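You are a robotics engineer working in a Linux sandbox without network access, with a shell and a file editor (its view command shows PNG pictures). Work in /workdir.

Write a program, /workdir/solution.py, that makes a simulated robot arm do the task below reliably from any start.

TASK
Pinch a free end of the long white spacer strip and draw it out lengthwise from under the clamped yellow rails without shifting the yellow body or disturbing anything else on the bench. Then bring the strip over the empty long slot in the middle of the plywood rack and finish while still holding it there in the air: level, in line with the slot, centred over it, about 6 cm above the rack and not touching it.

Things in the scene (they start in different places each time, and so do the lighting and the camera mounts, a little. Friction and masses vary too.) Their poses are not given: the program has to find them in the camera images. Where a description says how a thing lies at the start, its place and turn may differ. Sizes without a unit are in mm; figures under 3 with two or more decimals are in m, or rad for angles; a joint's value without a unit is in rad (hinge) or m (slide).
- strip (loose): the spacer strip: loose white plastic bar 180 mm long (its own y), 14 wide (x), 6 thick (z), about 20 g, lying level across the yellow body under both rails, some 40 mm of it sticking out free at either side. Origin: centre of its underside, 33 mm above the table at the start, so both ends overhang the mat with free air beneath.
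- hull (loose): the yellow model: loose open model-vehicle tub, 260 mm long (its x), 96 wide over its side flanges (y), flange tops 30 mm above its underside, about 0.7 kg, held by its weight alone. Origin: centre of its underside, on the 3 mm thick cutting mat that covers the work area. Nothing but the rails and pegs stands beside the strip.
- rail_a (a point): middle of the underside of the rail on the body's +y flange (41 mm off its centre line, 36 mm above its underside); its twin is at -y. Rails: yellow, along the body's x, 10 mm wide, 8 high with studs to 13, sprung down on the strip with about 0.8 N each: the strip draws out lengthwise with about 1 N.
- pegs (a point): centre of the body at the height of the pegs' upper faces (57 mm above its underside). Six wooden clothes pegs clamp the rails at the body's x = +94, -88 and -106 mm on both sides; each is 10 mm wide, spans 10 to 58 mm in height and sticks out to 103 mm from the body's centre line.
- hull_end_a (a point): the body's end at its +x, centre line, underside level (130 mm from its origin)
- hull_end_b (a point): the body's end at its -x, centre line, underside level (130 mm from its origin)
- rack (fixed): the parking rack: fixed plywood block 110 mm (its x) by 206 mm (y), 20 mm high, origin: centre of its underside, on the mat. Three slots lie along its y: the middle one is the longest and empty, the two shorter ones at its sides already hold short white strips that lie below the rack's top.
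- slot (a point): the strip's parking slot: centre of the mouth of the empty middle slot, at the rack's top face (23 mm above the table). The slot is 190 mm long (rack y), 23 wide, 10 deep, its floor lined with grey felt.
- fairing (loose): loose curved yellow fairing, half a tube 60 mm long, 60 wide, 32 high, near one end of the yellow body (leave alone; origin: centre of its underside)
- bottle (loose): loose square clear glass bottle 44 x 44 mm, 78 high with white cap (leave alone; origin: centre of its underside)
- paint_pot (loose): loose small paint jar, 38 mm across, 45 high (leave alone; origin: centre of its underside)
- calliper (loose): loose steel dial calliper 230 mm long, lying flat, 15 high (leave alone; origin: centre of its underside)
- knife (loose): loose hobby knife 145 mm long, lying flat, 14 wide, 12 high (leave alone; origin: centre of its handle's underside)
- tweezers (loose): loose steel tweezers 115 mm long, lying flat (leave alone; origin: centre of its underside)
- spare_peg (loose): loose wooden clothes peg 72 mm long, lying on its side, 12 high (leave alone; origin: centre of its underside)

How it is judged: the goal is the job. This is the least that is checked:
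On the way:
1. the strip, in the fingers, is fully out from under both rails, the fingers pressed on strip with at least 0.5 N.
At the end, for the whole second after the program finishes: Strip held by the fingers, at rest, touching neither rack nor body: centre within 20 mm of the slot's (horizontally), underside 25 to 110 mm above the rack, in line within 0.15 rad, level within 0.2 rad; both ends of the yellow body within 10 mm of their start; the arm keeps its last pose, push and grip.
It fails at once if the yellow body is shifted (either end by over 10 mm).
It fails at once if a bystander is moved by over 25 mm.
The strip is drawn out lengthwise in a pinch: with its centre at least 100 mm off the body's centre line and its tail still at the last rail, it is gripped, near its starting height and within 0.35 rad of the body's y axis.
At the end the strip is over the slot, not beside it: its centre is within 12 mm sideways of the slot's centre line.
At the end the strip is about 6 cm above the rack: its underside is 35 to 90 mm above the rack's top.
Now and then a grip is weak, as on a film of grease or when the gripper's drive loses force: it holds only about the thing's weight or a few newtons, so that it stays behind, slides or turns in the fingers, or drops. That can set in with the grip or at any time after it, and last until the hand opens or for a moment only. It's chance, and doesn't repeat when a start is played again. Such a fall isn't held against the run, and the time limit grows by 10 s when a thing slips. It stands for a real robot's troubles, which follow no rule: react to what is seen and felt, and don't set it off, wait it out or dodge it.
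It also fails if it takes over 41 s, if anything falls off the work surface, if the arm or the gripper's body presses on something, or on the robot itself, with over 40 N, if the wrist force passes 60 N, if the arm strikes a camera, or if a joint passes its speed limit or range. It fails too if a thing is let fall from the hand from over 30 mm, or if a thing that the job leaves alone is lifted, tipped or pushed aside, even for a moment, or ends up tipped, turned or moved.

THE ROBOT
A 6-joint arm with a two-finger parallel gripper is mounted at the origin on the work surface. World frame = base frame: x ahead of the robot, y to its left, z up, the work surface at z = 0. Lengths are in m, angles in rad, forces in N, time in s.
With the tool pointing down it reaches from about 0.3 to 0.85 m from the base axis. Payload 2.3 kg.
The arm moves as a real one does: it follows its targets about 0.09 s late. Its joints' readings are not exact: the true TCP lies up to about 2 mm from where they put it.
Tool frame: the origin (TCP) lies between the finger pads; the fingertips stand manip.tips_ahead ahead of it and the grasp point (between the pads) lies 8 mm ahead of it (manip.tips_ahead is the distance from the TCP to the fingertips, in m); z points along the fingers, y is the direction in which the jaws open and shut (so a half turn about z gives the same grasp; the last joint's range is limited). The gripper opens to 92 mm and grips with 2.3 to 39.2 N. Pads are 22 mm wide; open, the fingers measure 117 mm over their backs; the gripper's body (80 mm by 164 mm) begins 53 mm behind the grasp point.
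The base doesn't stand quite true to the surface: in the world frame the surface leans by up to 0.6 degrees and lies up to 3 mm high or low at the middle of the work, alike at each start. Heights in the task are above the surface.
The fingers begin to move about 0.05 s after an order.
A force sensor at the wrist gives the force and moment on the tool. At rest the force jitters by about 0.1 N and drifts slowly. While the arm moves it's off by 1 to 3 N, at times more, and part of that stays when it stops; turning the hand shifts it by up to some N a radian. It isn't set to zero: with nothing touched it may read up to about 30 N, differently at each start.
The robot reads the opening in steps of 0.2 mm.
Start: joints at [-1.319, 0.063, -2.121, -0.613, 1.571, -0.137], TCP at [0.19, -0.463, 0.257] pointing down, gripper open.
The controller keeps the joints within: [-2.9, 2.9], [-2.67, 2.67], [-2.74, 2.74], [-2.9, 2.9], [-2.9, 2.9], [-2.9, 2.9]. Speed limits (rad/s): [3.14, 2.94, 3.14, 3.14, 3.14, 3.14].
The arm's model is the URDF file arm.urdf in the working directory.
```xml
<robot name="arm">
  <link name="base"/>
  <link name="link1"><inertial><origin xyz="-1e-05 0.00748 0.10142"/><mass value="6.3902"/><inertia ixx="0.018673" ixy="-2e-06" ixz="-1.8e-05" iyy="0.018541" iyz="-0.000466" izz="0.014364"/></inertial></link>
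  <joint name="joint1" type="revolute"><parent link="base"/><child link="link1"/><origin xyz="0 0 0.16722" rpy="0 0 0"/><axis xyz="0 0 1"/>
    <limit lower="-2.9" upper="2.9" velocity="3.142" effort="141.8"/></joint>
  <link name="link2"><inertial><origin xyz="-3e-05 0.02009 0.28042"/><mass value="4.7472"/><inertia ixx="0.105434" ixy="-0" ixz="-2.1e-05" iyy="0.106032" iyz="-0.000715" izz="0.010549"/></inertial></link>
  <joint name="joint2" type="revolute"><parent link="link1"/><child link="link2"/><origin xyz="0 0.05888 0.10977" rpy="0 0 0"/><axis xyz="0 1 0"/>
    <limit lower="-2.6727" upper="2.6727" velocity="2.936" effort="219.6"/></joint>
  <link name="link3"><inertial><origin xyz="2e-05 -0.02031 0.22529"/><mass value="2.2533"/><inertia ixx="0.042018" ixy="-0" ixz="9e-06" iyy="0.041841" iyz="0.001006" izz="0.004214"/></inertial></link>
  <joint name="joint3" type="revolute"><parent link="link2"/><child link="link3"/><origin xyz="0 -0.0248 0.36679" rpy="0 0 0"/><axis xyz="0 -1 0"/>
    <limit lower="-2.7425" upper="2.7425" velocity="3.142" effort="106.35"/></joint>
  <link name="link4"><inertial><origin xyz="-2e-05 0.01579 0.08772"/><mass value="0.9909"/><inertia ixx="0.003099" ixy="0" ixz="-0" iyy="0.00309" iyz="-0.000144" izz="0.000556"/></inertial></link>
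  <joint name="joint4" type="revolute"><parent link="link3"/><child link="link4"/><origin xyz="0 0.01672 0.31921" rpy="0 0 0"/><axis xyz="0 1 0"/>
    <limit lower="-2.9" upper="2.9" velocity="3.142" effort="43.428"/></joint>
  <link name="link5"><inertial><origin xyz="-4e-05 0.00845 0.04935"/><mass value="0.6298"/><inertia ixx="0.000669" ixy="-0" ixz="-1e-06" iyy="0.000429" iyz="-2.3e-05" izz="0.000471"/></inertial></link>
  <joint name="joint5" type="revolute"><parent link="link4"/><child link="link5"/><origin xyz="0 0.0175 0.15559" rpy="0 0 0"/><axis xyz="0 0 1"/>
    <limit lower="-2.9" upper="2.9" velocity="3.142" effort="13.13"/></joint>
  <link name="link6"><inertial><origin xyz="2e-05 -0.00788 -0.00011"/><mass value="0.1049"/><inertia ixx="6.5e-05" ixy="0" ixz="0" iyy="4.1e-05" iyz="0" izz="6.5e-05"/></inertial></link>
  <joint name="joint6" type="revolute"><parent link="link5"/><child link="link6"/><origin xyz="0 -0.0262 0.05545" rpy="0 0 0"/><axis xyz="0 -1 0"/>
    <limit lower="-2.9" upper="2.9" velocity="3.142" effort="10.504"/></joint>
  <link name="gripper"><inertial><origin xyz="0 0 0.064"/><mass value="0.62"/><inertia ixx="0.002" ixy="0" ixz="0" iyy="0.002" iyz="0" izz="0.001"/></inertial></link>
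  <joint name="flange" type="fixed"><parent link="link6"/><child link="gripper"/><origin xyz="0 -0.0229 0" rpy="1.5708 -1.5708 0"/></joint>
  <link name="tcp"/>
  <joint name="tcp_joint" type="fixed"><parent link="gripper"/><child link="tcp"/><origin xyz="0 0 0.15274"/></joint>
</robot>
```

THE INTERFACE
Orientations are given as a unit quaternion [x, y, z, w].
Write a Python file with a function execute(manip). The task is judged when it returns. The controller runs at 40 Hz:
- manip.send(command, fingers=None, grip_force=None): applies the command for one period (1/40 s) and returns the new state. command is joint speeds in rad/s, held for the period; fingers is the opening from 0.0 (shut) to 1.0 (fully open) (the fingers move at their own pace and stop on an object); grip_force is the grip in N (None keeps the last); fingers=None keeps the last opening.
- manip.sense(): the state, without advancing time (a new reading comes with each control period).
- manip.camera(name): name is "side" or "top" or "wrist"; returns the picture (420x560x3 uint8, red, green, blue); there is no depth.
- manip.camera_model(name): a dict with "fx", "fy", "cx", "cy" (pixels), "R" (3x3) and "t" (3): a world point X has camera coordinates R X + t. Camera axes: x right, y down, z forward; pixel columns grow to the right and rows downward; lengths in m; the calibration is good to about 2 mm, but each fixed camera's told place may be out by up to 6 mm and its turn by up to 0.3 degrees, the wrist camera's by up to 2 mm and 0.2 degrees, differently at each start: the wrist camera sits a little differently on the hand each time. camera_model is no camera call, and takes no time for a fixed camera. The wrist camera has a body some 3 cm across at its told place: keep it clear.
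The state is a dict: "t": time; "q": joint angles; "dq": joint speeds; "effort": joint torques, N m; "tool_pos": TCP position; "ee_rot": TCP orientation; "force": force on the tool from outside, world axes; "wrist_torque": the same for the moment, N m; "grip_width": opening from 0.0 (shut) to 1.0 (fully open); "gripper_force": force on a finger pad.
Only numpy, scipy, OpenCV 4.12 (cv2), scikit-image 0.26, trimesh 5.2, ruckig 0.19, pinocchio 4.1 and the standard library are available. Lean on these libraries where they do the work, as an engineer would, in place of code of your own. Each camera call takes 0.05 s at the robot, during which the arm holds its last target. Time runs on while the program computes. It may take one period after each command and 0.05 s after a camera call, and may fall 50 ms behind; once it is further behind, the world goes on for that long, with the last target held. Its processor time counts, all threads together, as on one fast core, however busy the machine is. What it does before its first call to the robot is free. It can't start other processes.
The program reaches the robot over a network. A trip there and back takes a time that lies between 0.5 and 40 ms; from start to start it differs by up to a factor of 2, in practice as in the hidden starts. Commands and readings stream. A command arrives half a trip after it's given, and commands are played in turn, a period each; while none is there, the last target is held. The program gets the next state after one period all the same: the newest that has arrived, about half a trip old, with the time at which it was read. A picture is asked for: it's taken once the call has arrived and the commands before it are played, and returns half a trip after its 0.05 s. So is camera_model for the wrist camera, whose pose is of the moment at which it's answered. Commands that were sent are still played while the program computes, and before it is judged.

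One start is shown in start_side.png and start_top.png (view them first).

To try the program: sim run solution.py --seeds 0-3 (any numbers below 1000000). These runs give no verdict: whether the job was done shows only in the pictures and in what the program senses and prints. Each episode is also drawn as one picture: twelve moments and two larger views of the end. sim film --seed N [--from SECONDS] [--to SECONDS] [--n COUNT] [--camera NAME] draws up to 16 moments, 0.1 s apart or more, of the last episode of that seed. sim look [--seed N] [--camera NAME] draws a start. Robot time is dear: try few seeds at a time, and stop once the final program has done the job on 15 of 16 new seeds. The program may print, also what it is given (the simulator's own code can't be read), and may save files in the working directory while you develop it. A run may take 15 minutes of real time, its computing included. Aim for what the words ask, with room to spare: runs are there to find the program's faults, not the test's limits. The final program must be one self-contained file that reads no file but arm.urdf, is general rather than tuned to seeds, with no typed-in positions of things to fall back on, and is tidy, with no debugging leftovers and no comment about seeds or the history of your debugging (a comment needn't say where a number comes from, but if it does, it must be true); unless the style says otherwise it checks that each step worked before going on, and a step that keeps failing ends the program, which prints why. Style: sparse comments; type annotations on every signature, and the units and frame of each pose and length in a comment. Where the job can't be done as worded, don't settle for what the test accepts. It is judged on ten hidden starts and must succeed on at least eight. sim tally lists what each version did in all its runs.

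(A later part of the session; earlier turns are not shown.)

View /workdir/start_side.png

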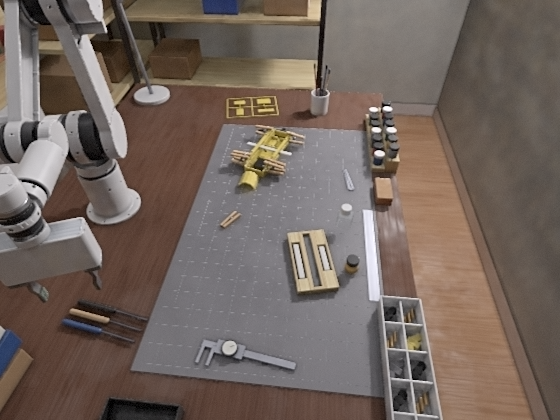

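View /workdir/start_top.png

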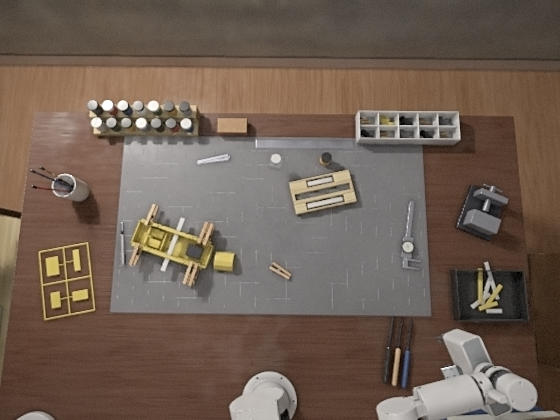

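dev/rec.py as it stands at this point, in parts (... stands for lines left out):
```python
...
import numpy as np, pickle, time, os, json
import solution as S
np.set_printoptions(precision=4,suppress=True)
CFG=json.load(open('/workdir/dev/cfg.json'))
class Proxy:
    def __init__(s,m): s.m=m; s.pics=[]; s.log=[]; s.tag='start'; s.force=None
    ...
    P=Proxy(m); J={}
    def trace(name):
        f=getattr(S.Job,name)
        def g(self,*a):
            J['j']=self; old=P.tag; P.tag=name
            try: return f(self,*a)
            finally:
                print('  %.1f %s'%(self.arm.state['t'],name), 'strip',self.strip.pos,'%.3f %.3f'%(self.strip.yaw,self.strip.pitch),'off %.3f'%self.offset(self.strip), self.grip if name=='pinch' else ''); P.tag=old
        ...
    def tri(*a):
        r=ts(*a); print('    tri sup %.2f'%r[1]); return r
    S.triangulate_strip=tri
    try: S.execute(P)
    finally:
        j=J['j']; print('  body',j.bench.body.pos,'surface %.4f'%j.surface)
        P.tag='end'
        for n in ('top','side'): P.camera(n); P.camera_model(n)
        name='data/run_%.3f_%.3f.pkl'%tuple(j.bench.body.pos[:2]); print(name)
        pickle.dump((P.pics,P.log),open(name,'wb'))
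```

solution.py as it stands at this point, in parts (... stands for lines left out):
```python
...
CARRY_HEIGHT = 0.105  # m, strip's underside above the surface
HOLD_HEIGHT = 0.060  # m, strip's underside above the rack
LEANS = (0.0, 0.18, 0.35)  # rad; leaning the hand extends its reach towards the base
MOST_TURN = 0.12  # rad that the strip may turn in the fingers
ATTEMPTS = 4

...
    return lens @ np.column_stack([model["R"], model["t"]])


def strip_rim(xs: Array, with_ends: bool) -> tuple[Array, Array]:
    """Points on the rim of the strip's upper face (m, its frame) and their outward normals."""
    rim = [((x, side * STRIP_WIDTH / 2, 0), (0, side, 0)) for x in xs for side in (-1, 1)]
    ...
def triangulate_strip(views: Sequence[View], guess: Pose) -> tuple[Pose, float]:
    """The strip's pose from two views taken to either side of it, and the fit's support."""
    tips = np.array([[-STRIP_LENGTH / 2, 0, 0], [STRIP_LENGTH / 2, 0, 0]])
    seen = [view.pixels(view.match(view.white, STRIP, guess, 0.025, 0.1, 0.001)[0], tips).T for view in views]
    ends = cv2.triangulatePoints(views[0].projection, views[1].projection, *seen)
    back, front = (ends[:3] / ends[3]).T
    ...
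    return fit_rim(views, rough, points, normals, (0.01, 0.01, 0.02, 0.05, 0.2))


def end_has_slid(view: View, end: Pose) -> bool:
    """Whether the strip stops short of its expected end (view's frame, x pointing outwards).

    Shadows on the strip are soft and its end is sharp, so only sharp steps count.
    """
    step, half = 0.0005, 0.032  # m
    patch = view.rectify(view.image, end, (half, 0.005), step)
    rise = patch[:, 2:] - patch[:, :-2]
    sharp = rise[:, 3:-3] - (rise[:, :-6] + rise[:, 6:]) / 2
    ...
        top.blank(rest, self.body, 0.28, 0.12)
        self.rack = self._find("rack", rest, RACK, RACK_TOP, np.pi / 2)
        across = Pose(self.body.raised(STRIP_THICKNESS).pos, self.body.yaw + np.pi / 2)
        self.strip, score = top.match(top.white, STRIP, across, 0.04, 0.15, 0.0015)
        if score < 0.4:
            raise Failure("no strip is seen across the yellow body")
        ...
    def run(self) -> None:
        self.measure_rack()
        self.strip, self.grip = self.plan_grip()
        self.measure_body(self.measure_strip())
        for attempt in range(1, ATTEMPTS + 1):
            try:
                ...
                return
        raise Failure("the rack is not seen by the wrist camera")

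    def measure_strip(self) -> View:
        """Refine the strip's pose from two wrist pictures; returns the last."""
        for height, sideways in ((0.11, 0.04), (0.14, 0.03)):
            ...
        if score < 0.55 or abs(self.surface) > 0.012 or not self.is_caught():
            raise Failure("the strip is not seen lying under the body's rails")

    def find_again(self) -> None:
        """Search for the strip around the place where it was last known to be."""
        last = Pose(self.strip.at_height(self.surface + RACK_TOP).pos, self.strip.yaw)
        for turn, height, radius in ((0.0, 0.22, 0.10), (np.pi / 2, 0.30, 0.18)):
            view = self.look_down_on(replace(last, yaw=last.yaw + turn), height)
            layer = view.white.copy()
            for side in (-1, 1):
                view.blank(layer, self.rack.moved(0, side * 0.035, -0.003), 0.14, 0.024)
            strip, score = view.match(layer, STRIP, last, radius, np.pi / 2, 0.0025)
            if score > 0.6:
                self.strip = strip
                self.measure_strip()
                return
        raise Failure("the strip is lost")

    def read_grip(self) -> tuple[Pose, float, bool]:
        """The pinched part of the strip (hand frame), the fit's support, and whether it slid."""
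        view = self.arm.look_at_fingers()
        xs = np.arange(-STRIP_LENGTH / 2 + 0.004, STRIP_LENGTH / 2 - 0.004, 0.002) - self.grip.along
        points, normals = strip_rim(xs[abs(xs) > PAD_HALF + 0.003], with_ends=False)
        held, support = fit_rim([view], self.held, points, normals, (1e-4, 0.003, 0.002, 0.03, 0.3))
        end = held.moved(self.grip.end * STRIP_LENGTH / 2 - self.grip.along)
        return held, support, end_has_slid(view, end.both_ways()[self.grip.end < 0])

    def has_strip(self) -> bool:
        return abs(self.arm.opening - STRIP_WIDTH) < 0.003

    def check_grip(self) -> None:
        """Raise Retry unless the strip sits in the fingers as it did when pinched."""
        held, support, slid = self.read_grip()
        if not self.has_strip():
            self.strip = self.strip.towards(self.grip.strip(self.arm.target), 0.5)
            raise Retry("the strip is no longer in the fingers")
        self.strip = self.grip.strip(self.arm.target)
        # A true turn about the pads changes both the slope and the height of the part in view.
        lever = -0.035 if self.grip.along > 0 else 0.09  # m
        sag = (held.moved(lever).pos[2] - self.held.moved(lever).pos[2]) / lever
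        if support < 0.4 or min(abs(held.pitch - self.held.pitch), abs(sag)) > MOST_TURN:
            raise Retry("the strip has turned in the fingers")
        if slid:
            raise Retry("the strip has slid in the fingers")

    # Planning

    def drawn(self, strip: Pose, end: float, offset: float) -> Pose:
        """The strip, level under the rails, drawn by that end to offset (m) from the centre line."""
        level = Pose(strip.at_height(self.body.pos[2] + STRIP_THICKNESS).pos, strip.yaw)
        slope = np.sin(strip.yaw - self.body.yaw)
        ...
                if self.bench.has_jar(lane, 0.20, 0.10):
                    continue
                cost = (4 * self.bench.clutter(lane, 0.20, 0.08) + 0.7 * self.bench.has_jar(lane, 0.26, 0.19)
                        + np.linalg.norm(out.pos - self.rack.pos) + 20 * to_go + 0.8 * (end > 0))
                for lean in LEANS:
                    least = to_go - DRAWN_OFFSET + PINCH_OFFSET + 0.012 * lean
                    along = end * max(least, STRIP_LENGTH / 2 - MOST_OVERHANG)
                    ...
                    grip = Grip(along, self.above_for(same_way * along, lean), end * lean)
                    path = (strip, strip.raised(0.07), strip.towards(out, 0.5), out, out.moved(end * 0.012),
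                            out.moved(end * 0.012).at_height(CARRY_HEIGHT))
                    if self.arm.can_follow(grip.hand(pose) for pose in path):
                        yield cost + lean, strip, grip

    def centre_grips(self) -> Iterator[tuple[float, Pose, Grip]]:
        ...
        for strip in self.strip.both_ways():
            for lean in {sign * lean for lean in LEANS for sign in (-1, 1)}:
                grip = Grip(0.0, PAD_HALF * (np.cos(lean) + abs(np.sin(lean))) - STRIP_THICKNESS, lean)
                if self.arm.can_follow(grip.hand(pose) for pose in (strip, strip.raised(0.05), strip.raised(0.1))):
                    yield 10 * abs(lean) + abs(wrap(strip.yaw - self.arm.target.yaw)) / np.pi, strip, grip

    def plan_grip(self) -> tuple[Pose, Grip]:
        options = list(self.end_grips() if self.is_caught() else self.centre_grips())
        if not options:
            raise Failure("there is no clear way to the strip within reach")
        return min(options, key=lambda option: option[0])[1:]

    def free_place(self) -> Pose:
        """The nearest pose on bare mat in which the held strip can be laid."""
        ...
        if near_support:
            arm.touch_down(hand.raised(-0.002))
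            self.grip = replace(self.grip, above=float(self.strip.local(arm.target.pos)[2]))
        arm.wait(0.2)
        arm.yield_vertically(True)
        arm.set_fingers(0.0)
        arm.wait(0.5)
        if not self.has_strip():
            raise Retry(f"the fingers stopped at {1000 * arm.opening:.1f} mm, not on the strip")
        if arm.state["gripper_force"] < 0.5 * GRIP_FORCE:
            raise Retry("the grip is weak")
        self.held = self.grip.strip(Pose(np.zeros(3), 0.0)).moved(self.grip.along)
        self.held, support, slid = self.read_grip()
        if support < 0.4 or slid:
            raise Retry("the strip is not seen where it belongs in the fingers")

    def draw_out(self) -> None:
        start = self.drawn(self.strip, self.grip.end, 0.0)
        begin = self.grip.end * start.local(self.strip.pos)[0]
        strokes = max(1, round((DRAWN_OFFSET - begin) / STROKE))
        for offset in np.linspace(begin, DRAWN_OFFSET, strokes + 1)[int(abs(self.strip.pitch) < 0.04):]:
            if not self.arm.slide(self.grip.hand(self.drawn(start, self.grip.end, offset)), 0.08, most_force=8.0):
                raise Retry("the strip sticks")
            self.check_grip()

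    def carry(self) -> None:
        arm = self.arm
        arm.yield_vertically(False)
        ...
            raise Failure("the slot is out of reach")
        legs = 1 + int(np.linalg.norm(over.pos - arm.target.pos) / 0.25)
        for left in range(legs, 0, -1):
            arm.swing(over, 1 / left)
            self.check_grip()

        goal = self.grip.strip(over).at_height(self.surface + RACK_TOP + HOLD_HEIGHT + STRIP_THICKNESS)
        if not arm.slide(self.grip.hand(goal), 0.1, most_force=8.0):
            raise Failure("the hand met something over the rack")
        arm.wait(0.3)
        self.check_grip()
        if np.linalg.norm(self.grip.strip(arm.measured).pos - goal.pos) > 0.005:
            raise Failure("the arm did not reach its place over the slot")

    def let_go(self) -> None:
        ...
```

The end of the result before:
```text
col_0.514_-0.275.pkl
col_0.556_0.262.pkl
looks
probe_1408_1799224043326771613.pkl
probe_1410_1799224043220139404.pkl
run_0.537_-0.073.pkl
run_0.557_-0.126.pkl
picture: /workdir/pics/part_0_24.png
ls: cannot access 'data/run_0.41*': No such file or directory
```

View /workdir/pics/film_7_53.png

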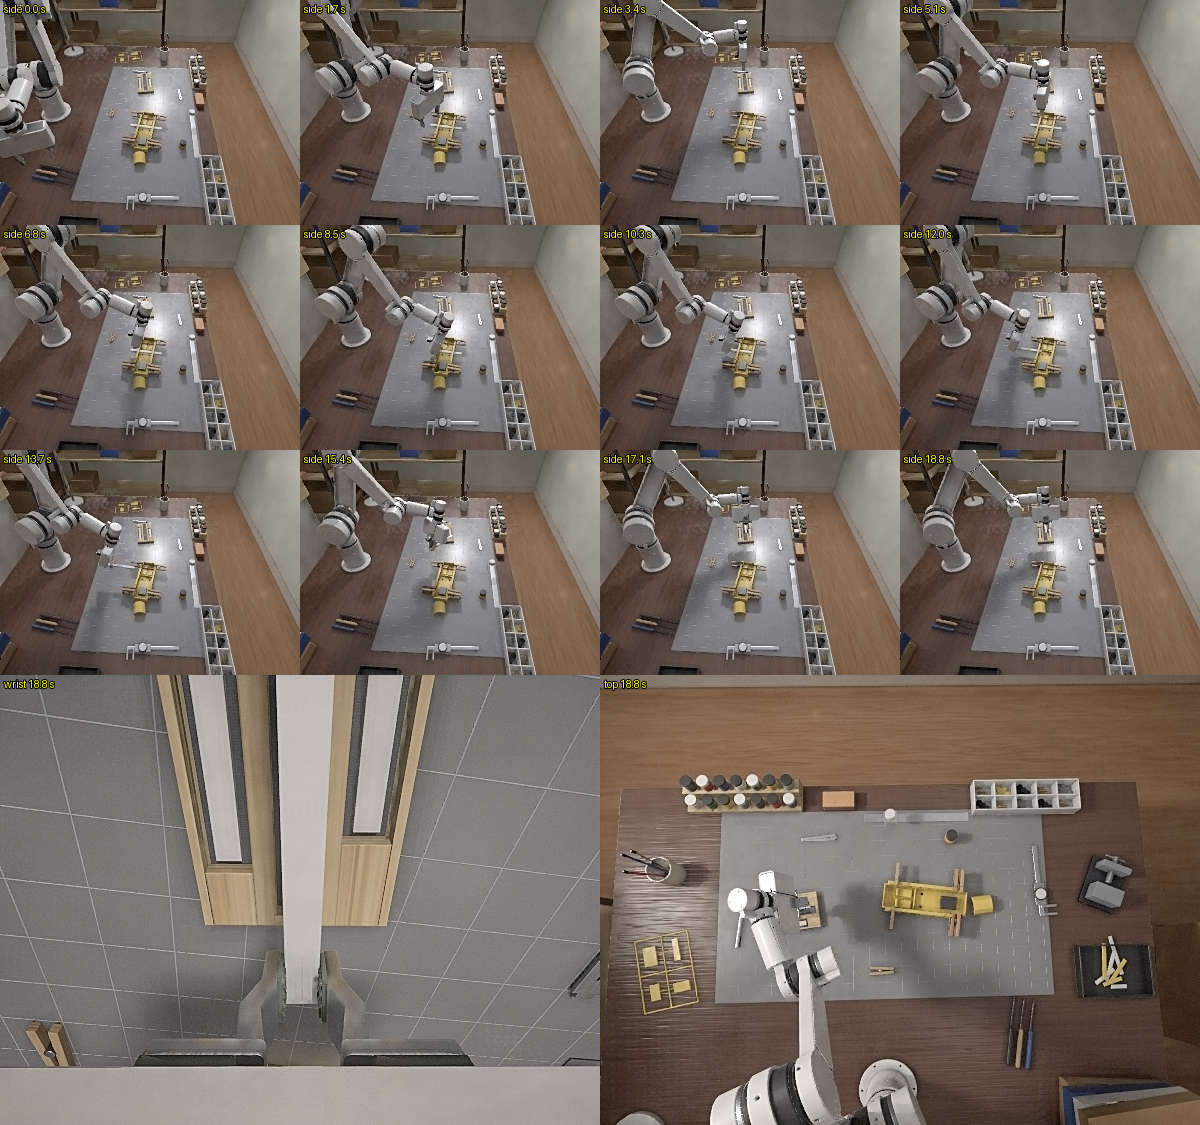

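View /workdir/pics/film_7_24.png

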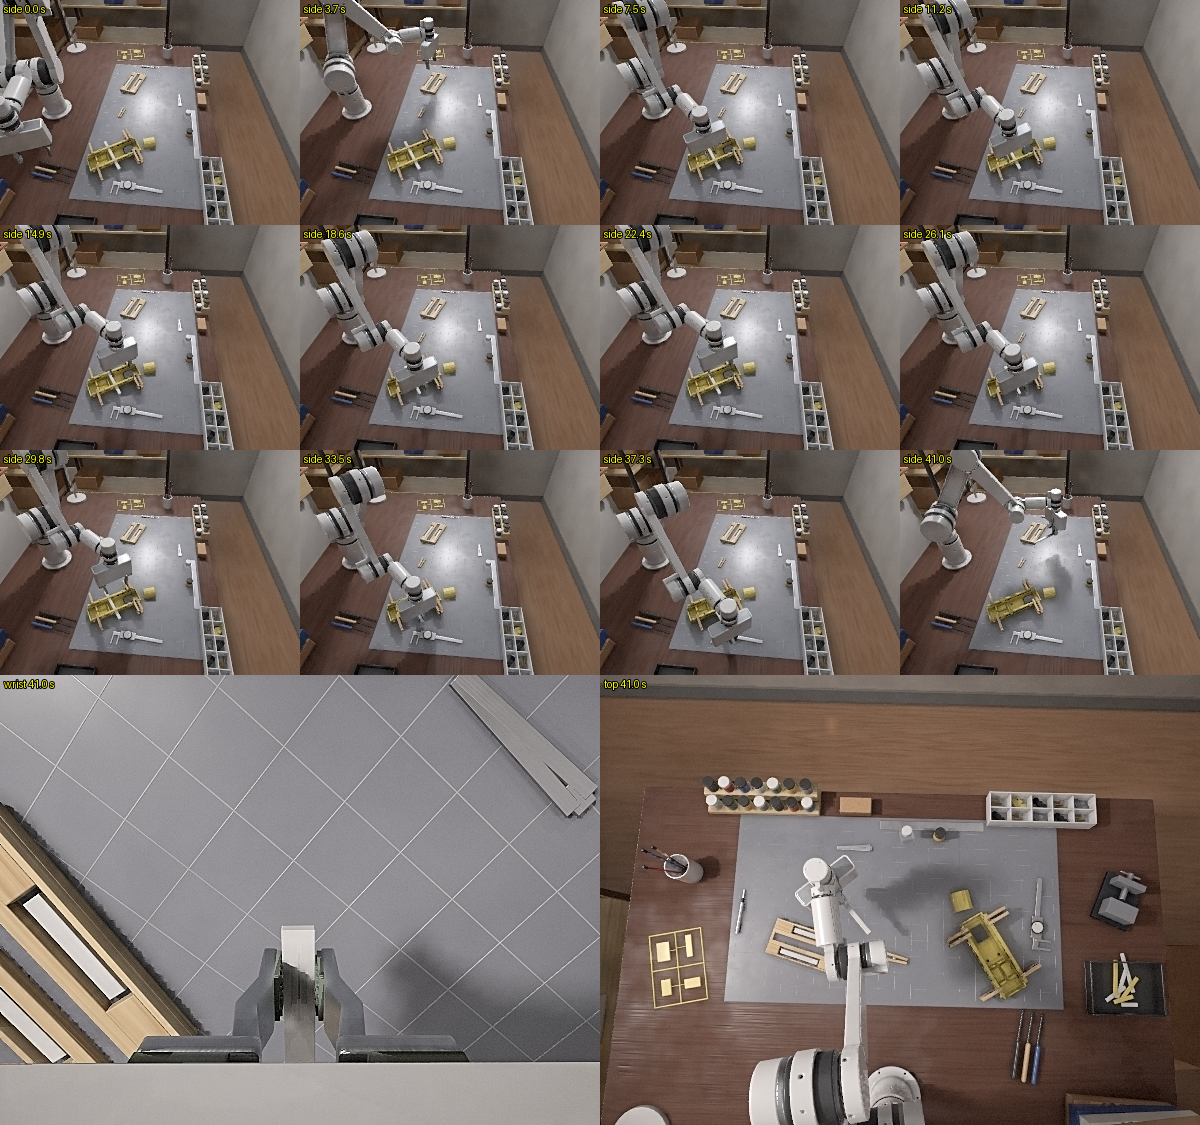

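View /workdir/pics/part_0_24.png

View /workdir/m1.png

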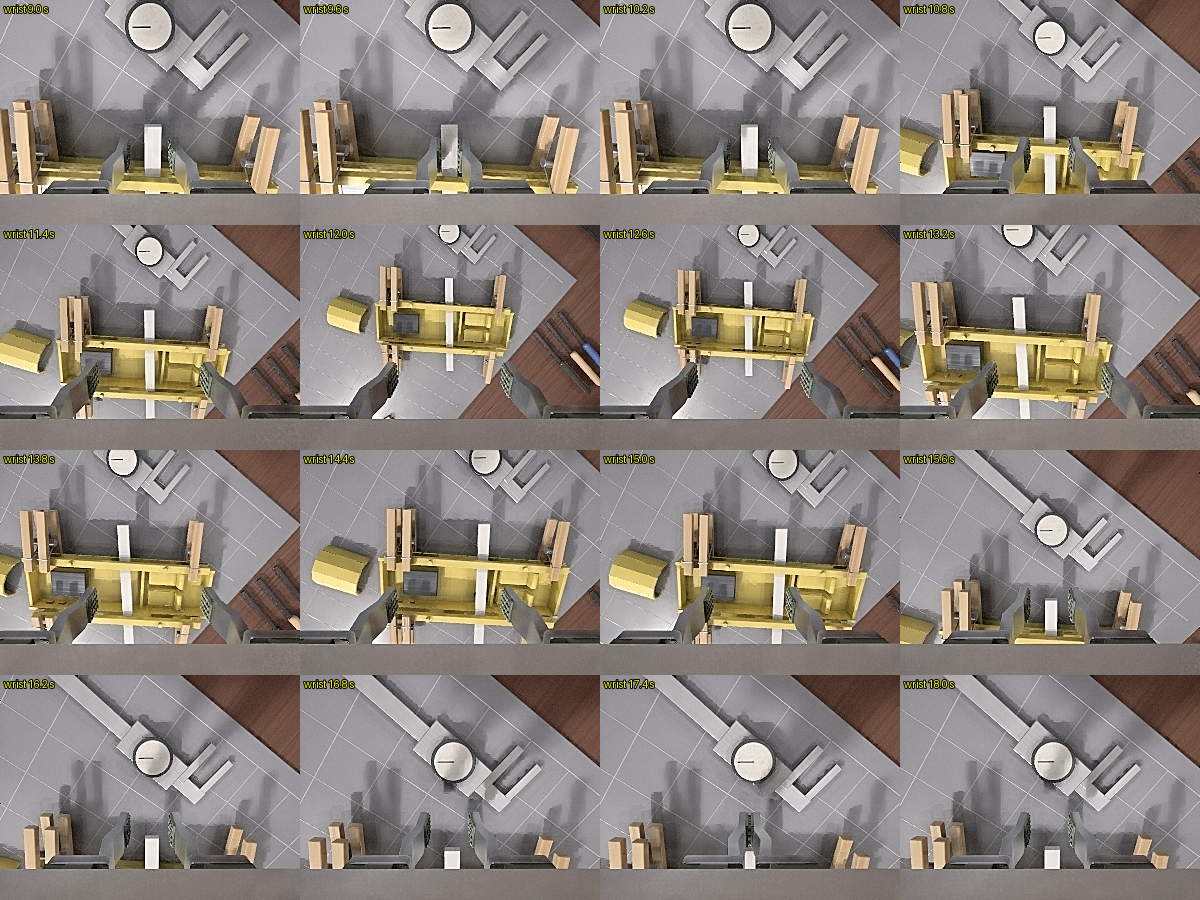

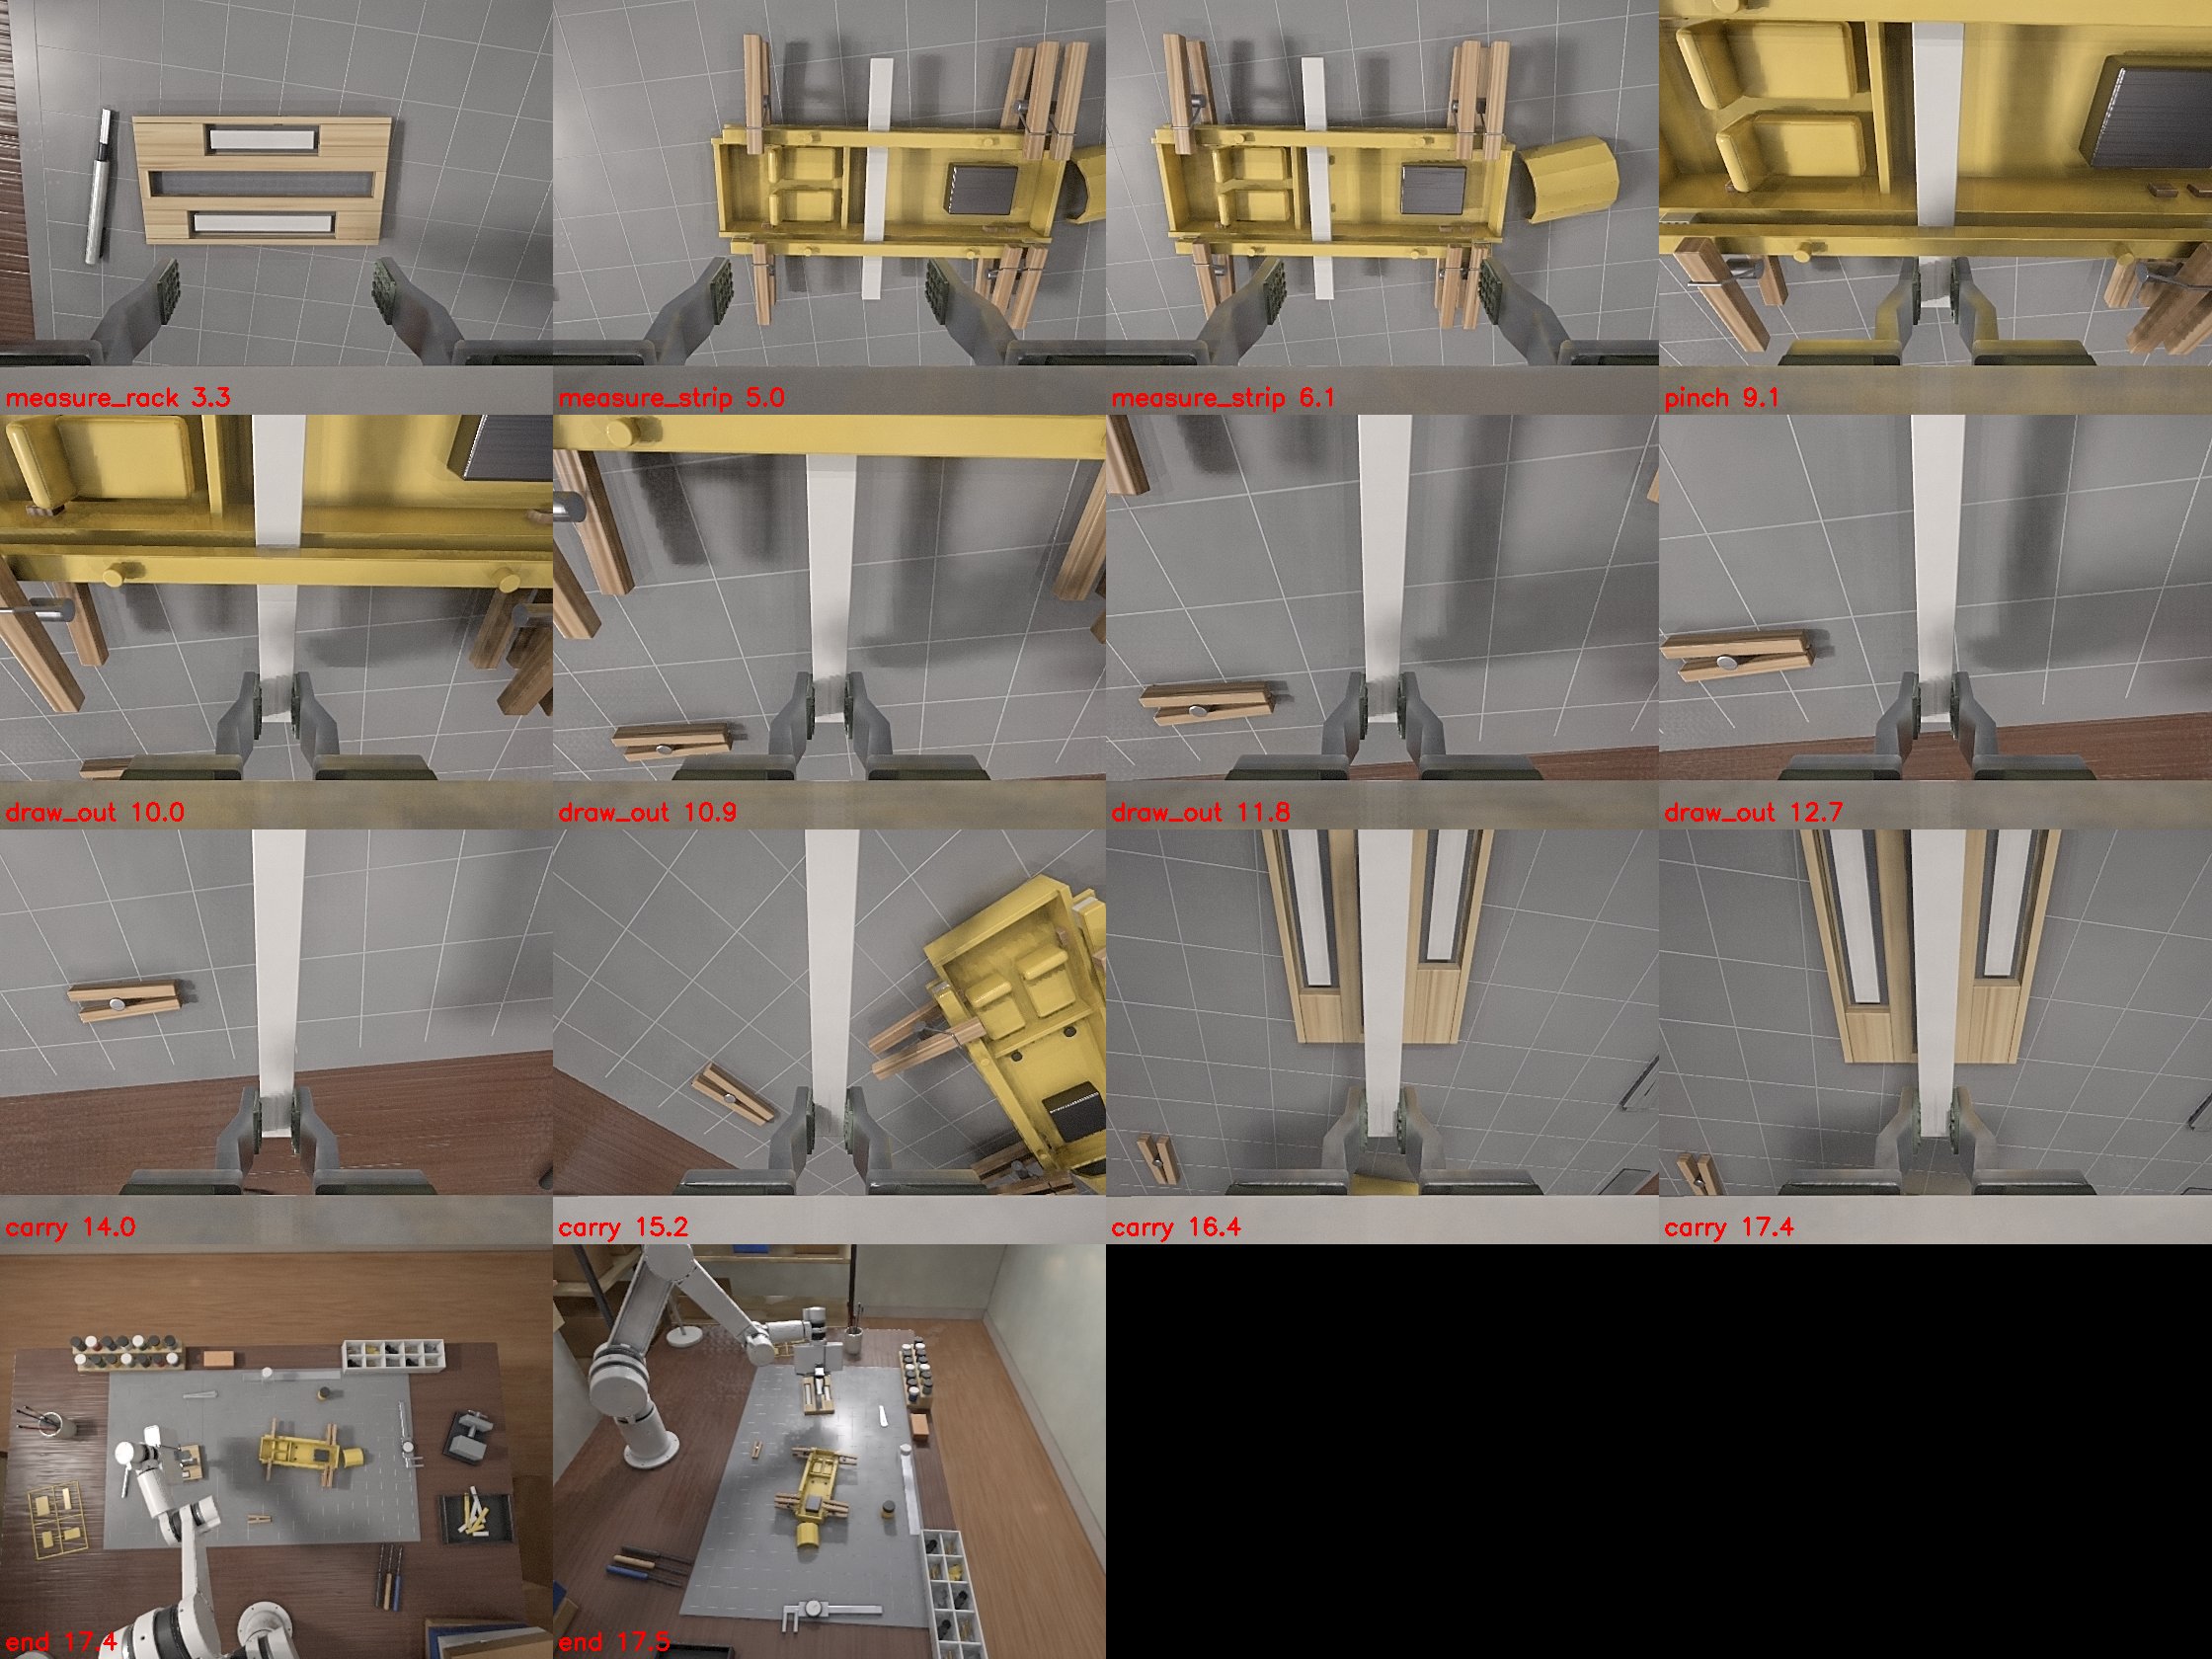

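```bash
cd /workdir; python3 - <<'E'
s=open('solution.py').read()
def rep(a,b):
    global s
    assert s.count(a)==1,(s.count(a),a); s=s.replace(a,b)
rep('''def strip_rim(''','''def match_strip(view: View, guess: Pose, radius: float, turn: float, step: float) -> tuple[Pose, float]:
    """Like View.match, for the strip.

    Glare on the mat can hide an end, so the strip's place along its line is then
    chosen as the stretch that is both brightest and stands out most from its sides.
    """
    line, score = view.match(view.white, STRIP, guess, radius, turn, step)
    line = line.moved(line.local(guess.pos)[0])
    half, cell = (STRIP_LENGTH / 2 + radius, 0.013), 0.001  # m
    patch = view.rectify(view.image, line, half, cell)
    ys = cell * abs(np.arange(len(patch)) - len(patch) // 2)
    middle, sides = patch[ys < 0.004].mean(0), patch[ys > 0.0095].mean(0)
    likeness = middle[:, 1] + np.maximum(middle[:, 2] - sides[:, 2], 0)
    totals = np.convolve(likeness, np.ones(round(STRIP_LENGTH / cell) + 1), "valid")
    return line.moved(cell * (totals.argmax() - len(totals) // 2)), score


def strip_rim(''')
rep('''view.match(view.white, STRIP, guess, 0.025, 0.1, 0.001)[0]''','''match_strip(view, guess, 0.03, 0.1, 0.001)[0]''')
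rep('''top.match(top.white, STRIP, across, 0.04, 0.15, 0.0015)''','''match_strip(top, across, 0.035, 0.15, 0.0015)''')
rep('''            layer = view.white.copy()
            for side in (-1, 1):
                view.blank(layer, self.rack.moved(0, side * 0.035, -0.003), 0.14, 0.024)
            strip, score = view.match(layer, STRIP, last, radius, np.pi / 2, 0.0025)
            if score > 0.6:
                self.strip = strip
                self.measure_strip()
                return
''','''            for side in (-1, 1):
                view.blank(view.white, self.rack.moved(0, side * 0.035, -0.003), 0.14, 0.024)
            rough, score = view.match(view.white, STRIP, last, radius, np.pi / 2, 0.0025)
            if score > 0.5:
                self.strip, _ = match_strip(view, rough, 0.06, 0.05, 0.0015)
                if self.measure_strip():
                    return
''')
a=s.index('    def measure_strip('); b=s.index('    def find_again(')
s=s[:a]+'''    def measure_strip(self, height: float = 0.11) -> View | None:
        """Refine the strip's pose from two wrist pictures; returns the last, or None if it is not there."""
        pairs = (pair for way in self.strip.both_ways() for pair in zip(
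            self.viewpoints(way, height, 0.04), self.viewpoints(way, height, -0.04)))
        pair = next((pair for pair in pairs if self.arm.can_follow(pair)), None)
        if pair is None:
            raise Failure("the strip lies out of reach")
        views = []
        for hand in sorted(pair, key=lambda hand: np.linalg.norm(hand.pos - self.arm.target.pos)):
            self.arm.swing(hand)
            views.append(self.arm.look("wrist"))
        strip, support = triangulate_strip(views, self.strip)
        if support < 0.55 or not -0.005 < strip.pos[2] - self.surface < 0.08:
            return None
        self.strip = strip
        return views[-1]

    def measure_body(self) -> None:
        view = self.measure_strip() or self.measure_strip(height=0.15)
        if view is None:
            raise Failure("the strip's edges cannot be made out")
        self.surface = self.strip.pos[2] - FLANGE_TOP - STRIP_THICKNESS
        body, score = view.match(view.yellow, BODY, self.body.at_height(self.strip.pos[2]), 0.02, 0.06, 0.0015)
        self.body = body.raised(-STRIP_THICKNESS)
        if score < 0.55 or abs(self.surface) > 0.012 or not self.is_caught():
            raise Failure("the strip is not seen lying under the body's rails")

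'''+s[b:]
rep("self.measure_body(self.measure_strip())","self.measure_body()")
rep('''def end_has_slid(view: View, end: Pose) -> bool:
    """Whether the strip stops short of its expected end (view's frame, x pointing outwards).
''','''def end_has_slid(view: View, end: Pose, most: float) -> bool:
    """Whether the strip stops up to most (m) short of its expected end (view's frame, x outwards).
''')
rep('''    step, half = 0.0005, 0.032  # m
    patch = view.rectify(view.image, end, (half, 0.005), step)''','''    step = 0.0005  # m
    patch = view.rectify(view.image, end, (most + 0.002, 0.005), step)''')
a=s.index('    def read_grip('); b=s.index('    # Planning')
s=s[:a]+'''    def read_grip(self) -> tuple[Pose, float, bool]:
        """The pinched part of the strip (hand frame), the fit's support, and whether it slid."""
        view = self.arm.look_at_fingers()
        xs = np.arange(-STRIP_LENGTH / 2 + 0.004, STRIP_LENGTH / 2 - 0.004, 0.002) - self.grip.along
        points, normals = strip_rim(xs[abs(xs) > PAD_HALF + 0.003], with_ends=False)
        held, support = fit_rim([view], self.held, points, normals, (1e-4, 0.003, 0.002, 0.03, 0.3))
        overhang = STRIP_LENGTH / 2 - abs(self.grip.along)
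        end = self.held.moved(self.grip.end * overhang).both_ways()[self.grip.end < 0]
        return held, support, end_has_slid(view, end, min(overhang + 0.008, 0.036))

    def has_strip(self) -> bool:
        return abs(self.arm.opening - STRIP_WIDTH) < 0.003

    def check_grip(self) -> float:
        """Raise Retry unless the strip sits much as it was pinched; returns its change of pitch (rad)."""
        held, support, slid = self.read_grip()
        if not self.has_strip():
            self.strip = self.strip.towards(self.grip.strip(self.arm.target), 0.5)
            raise Retry("the strip is no longer in the fingers")
        self.strip = self.grip.strip(self.arm.target)
        # A true turn about the pads changes both the slope and the height of the part in view.
        lever = -0.035 if self.grip.along > 0 else 0.09  # m
        sag = (held.moved(lever).pos[2] - self.held.moved(lever).pos[2]) / lever
        turn = float(np.median([0.0, sag, held.pitch - self.held.pitch]))
        if support < 0.4 or abs(turn) > MOST_TURN:
            raise Retry("the strip has turned in the fingers")
        if slid:
            raise Retry("the strip has slid in the fingers")
        return turn

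'''+s[b:]
rep('''                        + np.linalg.norm(out.pos - self.rack.pos) + 20 * to_go + 0.8 * (end > 0))
''','''                        + np.linalg.norm(out.pos - self.rack.pos) + 5 * to_go + 0.8 * (end > 0))
''')
rep('''                    if self.arm.can_follow(grip.hand(pose) for pose in path):
                        yield cost + lean''','''                    if least < STRIP_LENGTH / 2 - 0.005 and self.arm.can_follow(map(grip.hand, path)):
                        yield cost + lean''')
rep('''                if self.arm.can_follow(grip.hand(pose) for pose in (strip, strip.raised(0.05), strip.raised(0.1))):
                    yield 10 * abs(lean) + abs(wrap(strip.yaw - self.arm.target.yaw)) / np.pi, strip, grip
''','''                if self.arm.can_follow(grip.hand(strip.raised(height)) for height in (0.0, 0.05, 0.1)):
                    yield 10 * abs(lean), strip, grip
''')
rep('''        return min(options, key=lambda option: option[0])[1:]
''','''        yaw = self.arm.target.yaw
        return min(options, key=lambda option: option[0] + 0.15 * abs(wrap(option[1].yaw - yaw)))[1:]
''')
rep('''        arm.wait(0.2)
        arm.yield_vertically(True)
        arm.set_fingers(0.0)
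        arm.wait(0.5)
        if not self.has_strip():
            raise Retry(f"the fingers stopped at {1000 * arm.opening:.1f} mm, not on the strip")
        if arm.state["gripper_force"] < 0.5 * GRIP_FORCE:
            raise Retry("the grip is weak")
        self.held = self.grip.strip(Pose(np.zeros(3), 0.0)).moved(self.grip.along)
        self.held, support, slid = self.read_grip()
        if support < 0.4 or slid:
            raise Retry("the strip is not seen where it belongs in the fingers")
''','''        arm.wait(0.2)
        arm.yield_vertically(True)
        self.shut_fingers()
        self.held = self.grip.strip(Pose(np.zeros(3), 0.0)).moved(self.grip.along)
        seen, support, slid = self.read_grip()
        if support < 0.3 or slid:
            raise Retry("the strip is not seen where it belongs in the fingers")
        self.held = replace(seen, pitch=self.held.pitch)

    def shut_fingers(self) -> None:
        arm = self.arm
        for _ in range(ATTEMPTS):
            arm.set_fingers(0.0)
            arm.wait(0.5)
            if not self.has_strip():
                raise Retry(f"the fingers stopped at {1000 * arm.opening:.1f} mm, not on the strip")
            if arm.state["gripper_force"] > 0.5 * GRIP_FORCE:
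                return
            print(f"{arm.state['t']:.1f} s: the fingers press with only {arm.state['gripper_force']:.1f} N")
            arm.set_fingers(APPROACH_OPENING)
            arm.wait(0.4)
        raise Failure("the gripper's drive stays weak")
''')
rep('''            arm.swing(over, 1 / left)
            self.check_grip()

''','''            arm.swing(over, 1 / left)
            turn = self.check_grip()

''')
rep('''        if not arm.slide(self.grip.hand(goal), 0.1, most_force=8.0):
            raise Failure("the hand met something over the rack")
        arm.wait(0.3)
        self.check_grip()
        if np.linalg.norm(self.grip.strip(arm.measured).pos - goal.pos) > 0.005:
''','''        hand = replace(self.grip, lean=self.grip.lean - turn).hand(goal)
        if not arm.slide(hand, 0.1, most_force=8.0):
            raise Failure("the hand met something over the rack")
        arm.wait(0.3)
        self.check_grip()
        if np.linalg.norm(arm.measured.pos - hand.pos) > 0.005:
''')
rep("MOST_TURN = 0.12","MOST_TURN = 0.13")
open('solution.py','w').write(s)

s=open('dev/rec.py').read()
s=s.replace("        for n in ('top','side'): P.camera(n); P.camera_model(n)\n","").replace("def g(self,*a):","def g(self,*a,**k):").replace("f(self,*a)","f(self,*a,**k)")
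s=s.replace("    try: S.execute(P)\n","    try:\n        S.execute(P)\n        for n in ('top','side'): P.camera(n); P.camera_model(n)\n")
open('dev/rec.py','w').write(s)
E
python3 - <<'E'
import json
slip=lambda d:f"arm.set_fingers(0.02); arm.wait(0.15); arm.slide(arm.target.moved(j.grip.end*{d}),0.1); arm.set_fingers(0.0); arm.wait(0.35)"
droop="arm.set_fingers(0.0146); arm.wait(0.12); arm.set_fingers(0.0); arm.wait(0.3)"
drop="arm.set_fingers(0.03); arm.wait(0.5); arm.set_fingers(0.0); arm.wait(0.4)"
json.dump({'keys':{'24':[.4145,-.295],'15':[.556,.262],'54':[.514,-.275]},
 'faults':{'24':{'2':slip(.013),'9':drop},'15':{'4':slip(.045)},'54':{'7':droop}}},open('dev/cfg.json','w'))
E
sim run dev/rec.py --seeds 24,15,54 | sed 's/np.float64//g'
```

```text
seed 24: stopped at 41.00 s: out of time (41.0 s, 1.1 s of it while the program computed)
  peaks (forces smoothed over 0.04 s; joint_speed as a share of its limit): {'wrist_N': 14.98, 'joint_speed': 0.29}
  printed:
      3.5 measure_rack strip [ 0.4072 -0.2979  0.039 ] -0.962 0.000 off 0.002 
        tri sup 0.89
      6.9 measure_strip strip [ 0.4137 -0.3066  0.0377] -0.947 0.002 off 0.009 
    10.0 s: the fingers press with only 2.0 N
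        grip#1 t=11.0 z -2.4 pitch -0.052 sup 0.54 slid 0 w 13.8 f 20.0 give 0.0
      11.0 pinch strip [ 0.4137 -0.3066  0.0377] -0.947 0.002 off 0.003 Grip(along=0.06504512796087883, above=0.001, lean=0.0)
        INJECT arm.set_fingers(0.02); arm.wait(0.15); arm.slide(arm.target.moved(j.grip.end*0.013),0.1); arm.set_fingers(0.0); arm.wait(0.35)
        grip#2 t=12.9 z -0.8 pitch 0.051 sup 0.86 slid 1 w 13.8 f 20.0 give 0.3
      12.9 draw_out strip [ 0.4429 -0.3472  0.0382] -0.947 0.000 off 0.053 
    12.9 s: the strip has slid in the fingers
      14.2 let_go strip [ 0.4429 -0.3472  0.0382] -0.947 0.000 off 0.053 
        tri sup 0.79
      17.9 measure_strip strip [ 0.4416 -0.3414  0.0377] -0.943 0.001 off 0.048 
      17.9 find_again strip [ 0.4416 -0.3414  0.0377] -0.943 0.001 off 0.048 
        grip#3 t=20.8 z -3.3 pitch -0.095 sup 0.80 slid 0 w 13.8 f 19.9 give 0.0
      20.8 pinch strip [ 0.4416 -0.3414  0.0377] -0.943 0.001 off 0.048 Grip(along=0.062, above=0.001, lean=0.0)
        grip#4 t=21.7 z -2.9 pitch -0.019 sup 0.94 slid 0 w 13.8 f 19.9 give 0.0
        grip#5 t=22.5 z -3.0 pitch 0.030 sup 0.91 slid 0 w 13.8 f 19.9 give 0.1
        grip#6 t=23.4 z -2.9 pitch -0.002 sup 0.81 slid 0 w 13.8 f 19.9 give 0.2
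      23.4 draw_out strip [ 0.5025 -0.4254  0.0379] -0.943 -0.000 off 0.151 
        grip#7 t=24.8 z -3.3 pitch 0.042 sup 0.89 slid 1 w 13.8 f 19.9 give 0.0
      24.8 carry strip [ 0.5025 -0.4254  0.1097] -0.943 0.000 off 0.151 
    24.8 s: the strip has slid in the fingers
      28.9 let_go strip [ 0.6525 -0.3654  0.0077] -0.943 0.000 off 0.178 
        tri sup 1.00
      32.4 measure_strip strip [ 0.6499 -0.3576  0.0106] -0.942 0.003 off 0.170 
      32.4 find_again strip [ 0.6499 -0.3576  0.0106] -0.942 0.003 off 0.170 
        grip#8 t=36.5 z -7.7 pitch -0.019 sup 1.00 slid 0 w 13.6 f 20.0 give 0.0
      36.5 pinch strip [ 0.6499 -0.3576  0.0106] -0.942 0.003 off 0.170 Grip(along=0.0, above=0.0065096100203835515, lean=-0.0)
        INJECT arm.set_fingers(0.03); arm.wait(0.5); arm.set_fingers(0.0); arm.wait(0.4)
        grip#9 t=38.9 z -34.4 pitch 0.279 sup 0.35 slid 0 w 0.5 f 0.0 give 0.0
      38.9 carry strip [ 0.6499 -0.3576  0.0601] -0.942 0.002 off 0.170 
    38.9 s: the strip is no longer in the fingers
      39.5 let_go strip [ 0.6499 -0.3576  0.0601] -0.942 0.002 off 0.170 
      41.0 measure_strip strip [ 0.6534 -0.3538  0.0217] -0.967 0.000 off 0.169 
      41.0 find_again strip [ 0.6534 -0.3538  0.0217] -0.967 0.000 off 0.169 
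      body [ 0.4145 -0.2952  0.033 ] surface -0.0013
    data/run_0.414_-0.295.pkl
seed 15: ran (27.99 s, 0.82 s of it while the program computed)
  peaks (forces smoothed over 0.04 s; joint_speed as a share of its limit): {'wrist_N': 3.68, 'joint_speed': 0.38}
  printed:
      2.4 measure_rack strip [0.5436 0.2688 0.039 ] 4.186 0.000 off 0.000 
        tri sup 0.88
      5.2 measure_strip strip [0.5404 0.2662 0.0412] 1.047 -0.001 off 0.004 
        grip#1 t=8.1 z -3.1 pitch -0.008 sup 0.79 slid 0 w 13.8 f 20.0 give 0.0
      8.1 pinch strip [0.5404 0.2662 0.0412] 1.047 -0.001 off 0.002 Grip(along=-0.06563444114124486, above=0.001, lean=-0.0)
        grip#2 t=9.0 z -3.1 pitch -0.007 sup 0.89 slid 0 w 13.8 f 20.0 give 0.3
        grip#3 t=9.8 z -3.3 pitch -0.004 sup 0.90 slid 0 w 13.8 f 20.0 give 0.5
        INJECT arm.set_fingers(0.02); arm.wait(0.15); arm.slide(arm.target.moved(j.grip.end*0.045),0.1); arm.set_fingers(0.0); arm.wait(0.35)
        grip#4 t=12.0 z -38.4 pitch 0.174 sup 0.87 slid 0 w 0.5 f 0.0 give 0.5
      12.0 draw_out strip [0.4827 0.1663 0.042 ] 1.047 0.000 off 0.118 
    12.0 s: the strip is no longer in the fingers
      13.4 let_go strip [0.4827 0.1663 0.042 ] 1.047 0.000 off 0.118 
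        tri sup 0.92
      17.1 measure_strip strip [0.4838 0.1705 0.0276] 1.041 0.184 off 0.114 
      17.1 find_again strip [0.4838 0.1705 0.0276] 1.041 0.184 off 0.114 
        grip#5 t=20.2 z -6.3 pitch 0.020 sup 1.00 slid 0 w 13.6 f 20.0 give 0.0
      20.2 pinch strip [0.4838 0.1705 0.0276] 1.041 0.184 off 0.114 Grip(along=-0.062, above=(0.0017391134615348837), lean=-0.0)
        grip#6 t=21.0 z -6.3 pitch -0.003 sup 0.99 slid 0 w 13.6 f 20.0 give 0.3
        grip#7 t=21.9 z -5.7 pitch 0.013 sup 0.98 slid 0 w 13.6 f 20.0 give 0.3
      21.9 draw_out strip [0.4649 0.1382 0.0415] 1.041 0.000 off 0.151 
        grip#8 t=23.2 z -6.2 pitch 0.005 sup 0.99 slid 0 w 13.6 f 20.0 give 0.0
        grip#9 t=24.4 z -6.1 pitch 0.004 sup 0.99 slid 0 w 13.6 f 20.0 give 0.0
        grip#10 t=25.6 z -8.8 pitch 0.013 sup 0.98 slid 0 w 13.6 f 20.0 give 0.0
        grip#11 t=26.5 z -6.4 pitch 0.011 sup 0.99 slid 0 w 13.6 f 20.0 give 0.0
      26.5 carry strip [ 0.6219 -0.1765  0.0912] 1.466 0.000 off 0.344 
    Holding the strip over the slot.
      body [0.5553 0.2621 0.033 ] surface 0.0022
    data/run_0.555_0.262.pkl
seed 54: stopped at 41.00 s: out of time (41.0 s, 0.93 s of it while the program computed)
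  peaks (forces smoothed over 0.04 s; joint_speed as a share of its limit): {'wrist_N': 1.53, 'joint_speed': 0.57}
  printed:
      3.0 measure_rack strip [ 0.5212 -0.2881  0.039 ] 0.406 0.000 off 0.001 
        tri sup 0.91
      6.0 measure_strip strip [ 0.5141 -0.2818  0.0379] 0.412 0.003 off 0.003 
        grip#1 t=9.1 z -3.9 pitch 0.005 sup 0.81 slid 0 w 13.8 f 20.0 give 0.0
      9.1 pinch strip [ 0.5141 -0.2818  0.0379] 0.412 0.003 off 0.000 Grip(along=-0.06869010272732501, above=0.001, lean=-0.0)
        grip#2 t=9.9 z -3.8 pitch 0.008 sup 0.88 slid 0 w 13.8 f 20.0 give 0.1
        grip#3 t=10.9 z -3.7 pitch 0.007 sup 0.89 slid 0 w 13.8 f 20.0 give 0.1
        grip#4 t=11.8 z -4.1 pitch 0.011 sup 1.00 slid 0 w 13.8 f 20.0 give 0.1
        grip#5 t=12.7 z -4.0 pitch 0.006 sup 1.00 slid 0 w 13.8 f 20.0 give 0.1
      12.7 draw_out strip [ 0.3751 -0.3426  0.038 ] 0.412 0.000 off 0.151 
        grip#6 t=14.0 z -5.8 pitch 0.018 sup 1.00 slid 0 w 13.8 f 20.0 give 0.0
        INJECT arm.set_fingers(0.0146); arm.wait(0.12); arm.set_fingers(0.0); arm.wait(0.3)
        grip#7 t=15.6 z -71.0 pitch 0.980 sup 0.30 slid 0 w 0.5 f 0.0 give 0.0
      15.6 carry strip [ 0.4438 -0.2814  0.1098] 0.564 0.000 off 0.062 
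    15.6 s: the strip is no longer in the fingers
      16.3 let_go strip [ 0.4438 -0.2814  0.1098] 0.564 0.000 off 0.062 
        tri sup 0.86
      20.0 measure_strip strip [ 0.5085 -0.2299  0.0503] 0.605 0.007 off 0.019 
      20.0 find_again strip [ 0.5085 -0.2299  0.0503] 0.605 0.007 off 0.019 
    25.0 s: the fingers press with only 1.5 N
        grip#8 t=26.0 z -3.1 pitch -0.016 sup 1.00 slid 1 w 13.8 f 20.0 give 0.0
      26.0 pinch strip [ 0.5085 -0.2299  0.0503] 3.746 -0.007 off 0.019 Grip(along=-0.062, above=0.001, lean=-0.0)
    26.0 s: the strip is not seen where it belongs in the fingers
      27.3 let_go strip [ 0.5085 -0.2299  0.0503] 3.746 -0.007 off 0.019 
        tri sup 0.84
      31.0 measure_strip strip [ 0.5104 -0.2303  0.0504] -2.538 -0.004 off 0.020 
      31.0 find_again strip [ 0.5104 -0.2303  0.0504] -2.538 -0.004 off 0.020 
        grip#9 t=33.7 z -2.7 pitch -0.025 sup 1.00 slid 1 w 13.8 f 20.0 give 0.0
      33.7 pinch strip [ 0.5104 -0.2303  0.0504] -2.538 -0.004 off 0.020 Grip(along=-0.062, above=0.001, lean=-0.0)
    33.7 s: the strip is not seen where it belongs in the fingers
      34.9 let_go strip [ 0.5104 -0.2303  0.0504] -2.538 -0.004 off 0.020 
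        tri sup 0.84
      38.6 measure_strip strip [ 0.5112 -0.2308  0.0505] -2.546 -0.005 off 0.021 
      38.6 find_again strip [ 0.5112 -0.2308  0.0505] -2.546 -0.005 off 0.021 
      41.0 pinch strip [ 0.5112 -0.2308  0.0505] -2.546 -0.005 off 0.021 Grip(along=-0.062, above=0.001, lean=-0.0)
      body [ 0.5129 -0.2737  0.033 ] surface -0.0011
    data/run_0.513_-0.274.pkl
seed 15 drawn, picture: /workdir/pics/film_10_15.png
seed 24 drawn, picture: /workdir/pics/film_10_24.png
seed 54 drawn, picture: /workdir/pics/film_10_54.png
3 run
```

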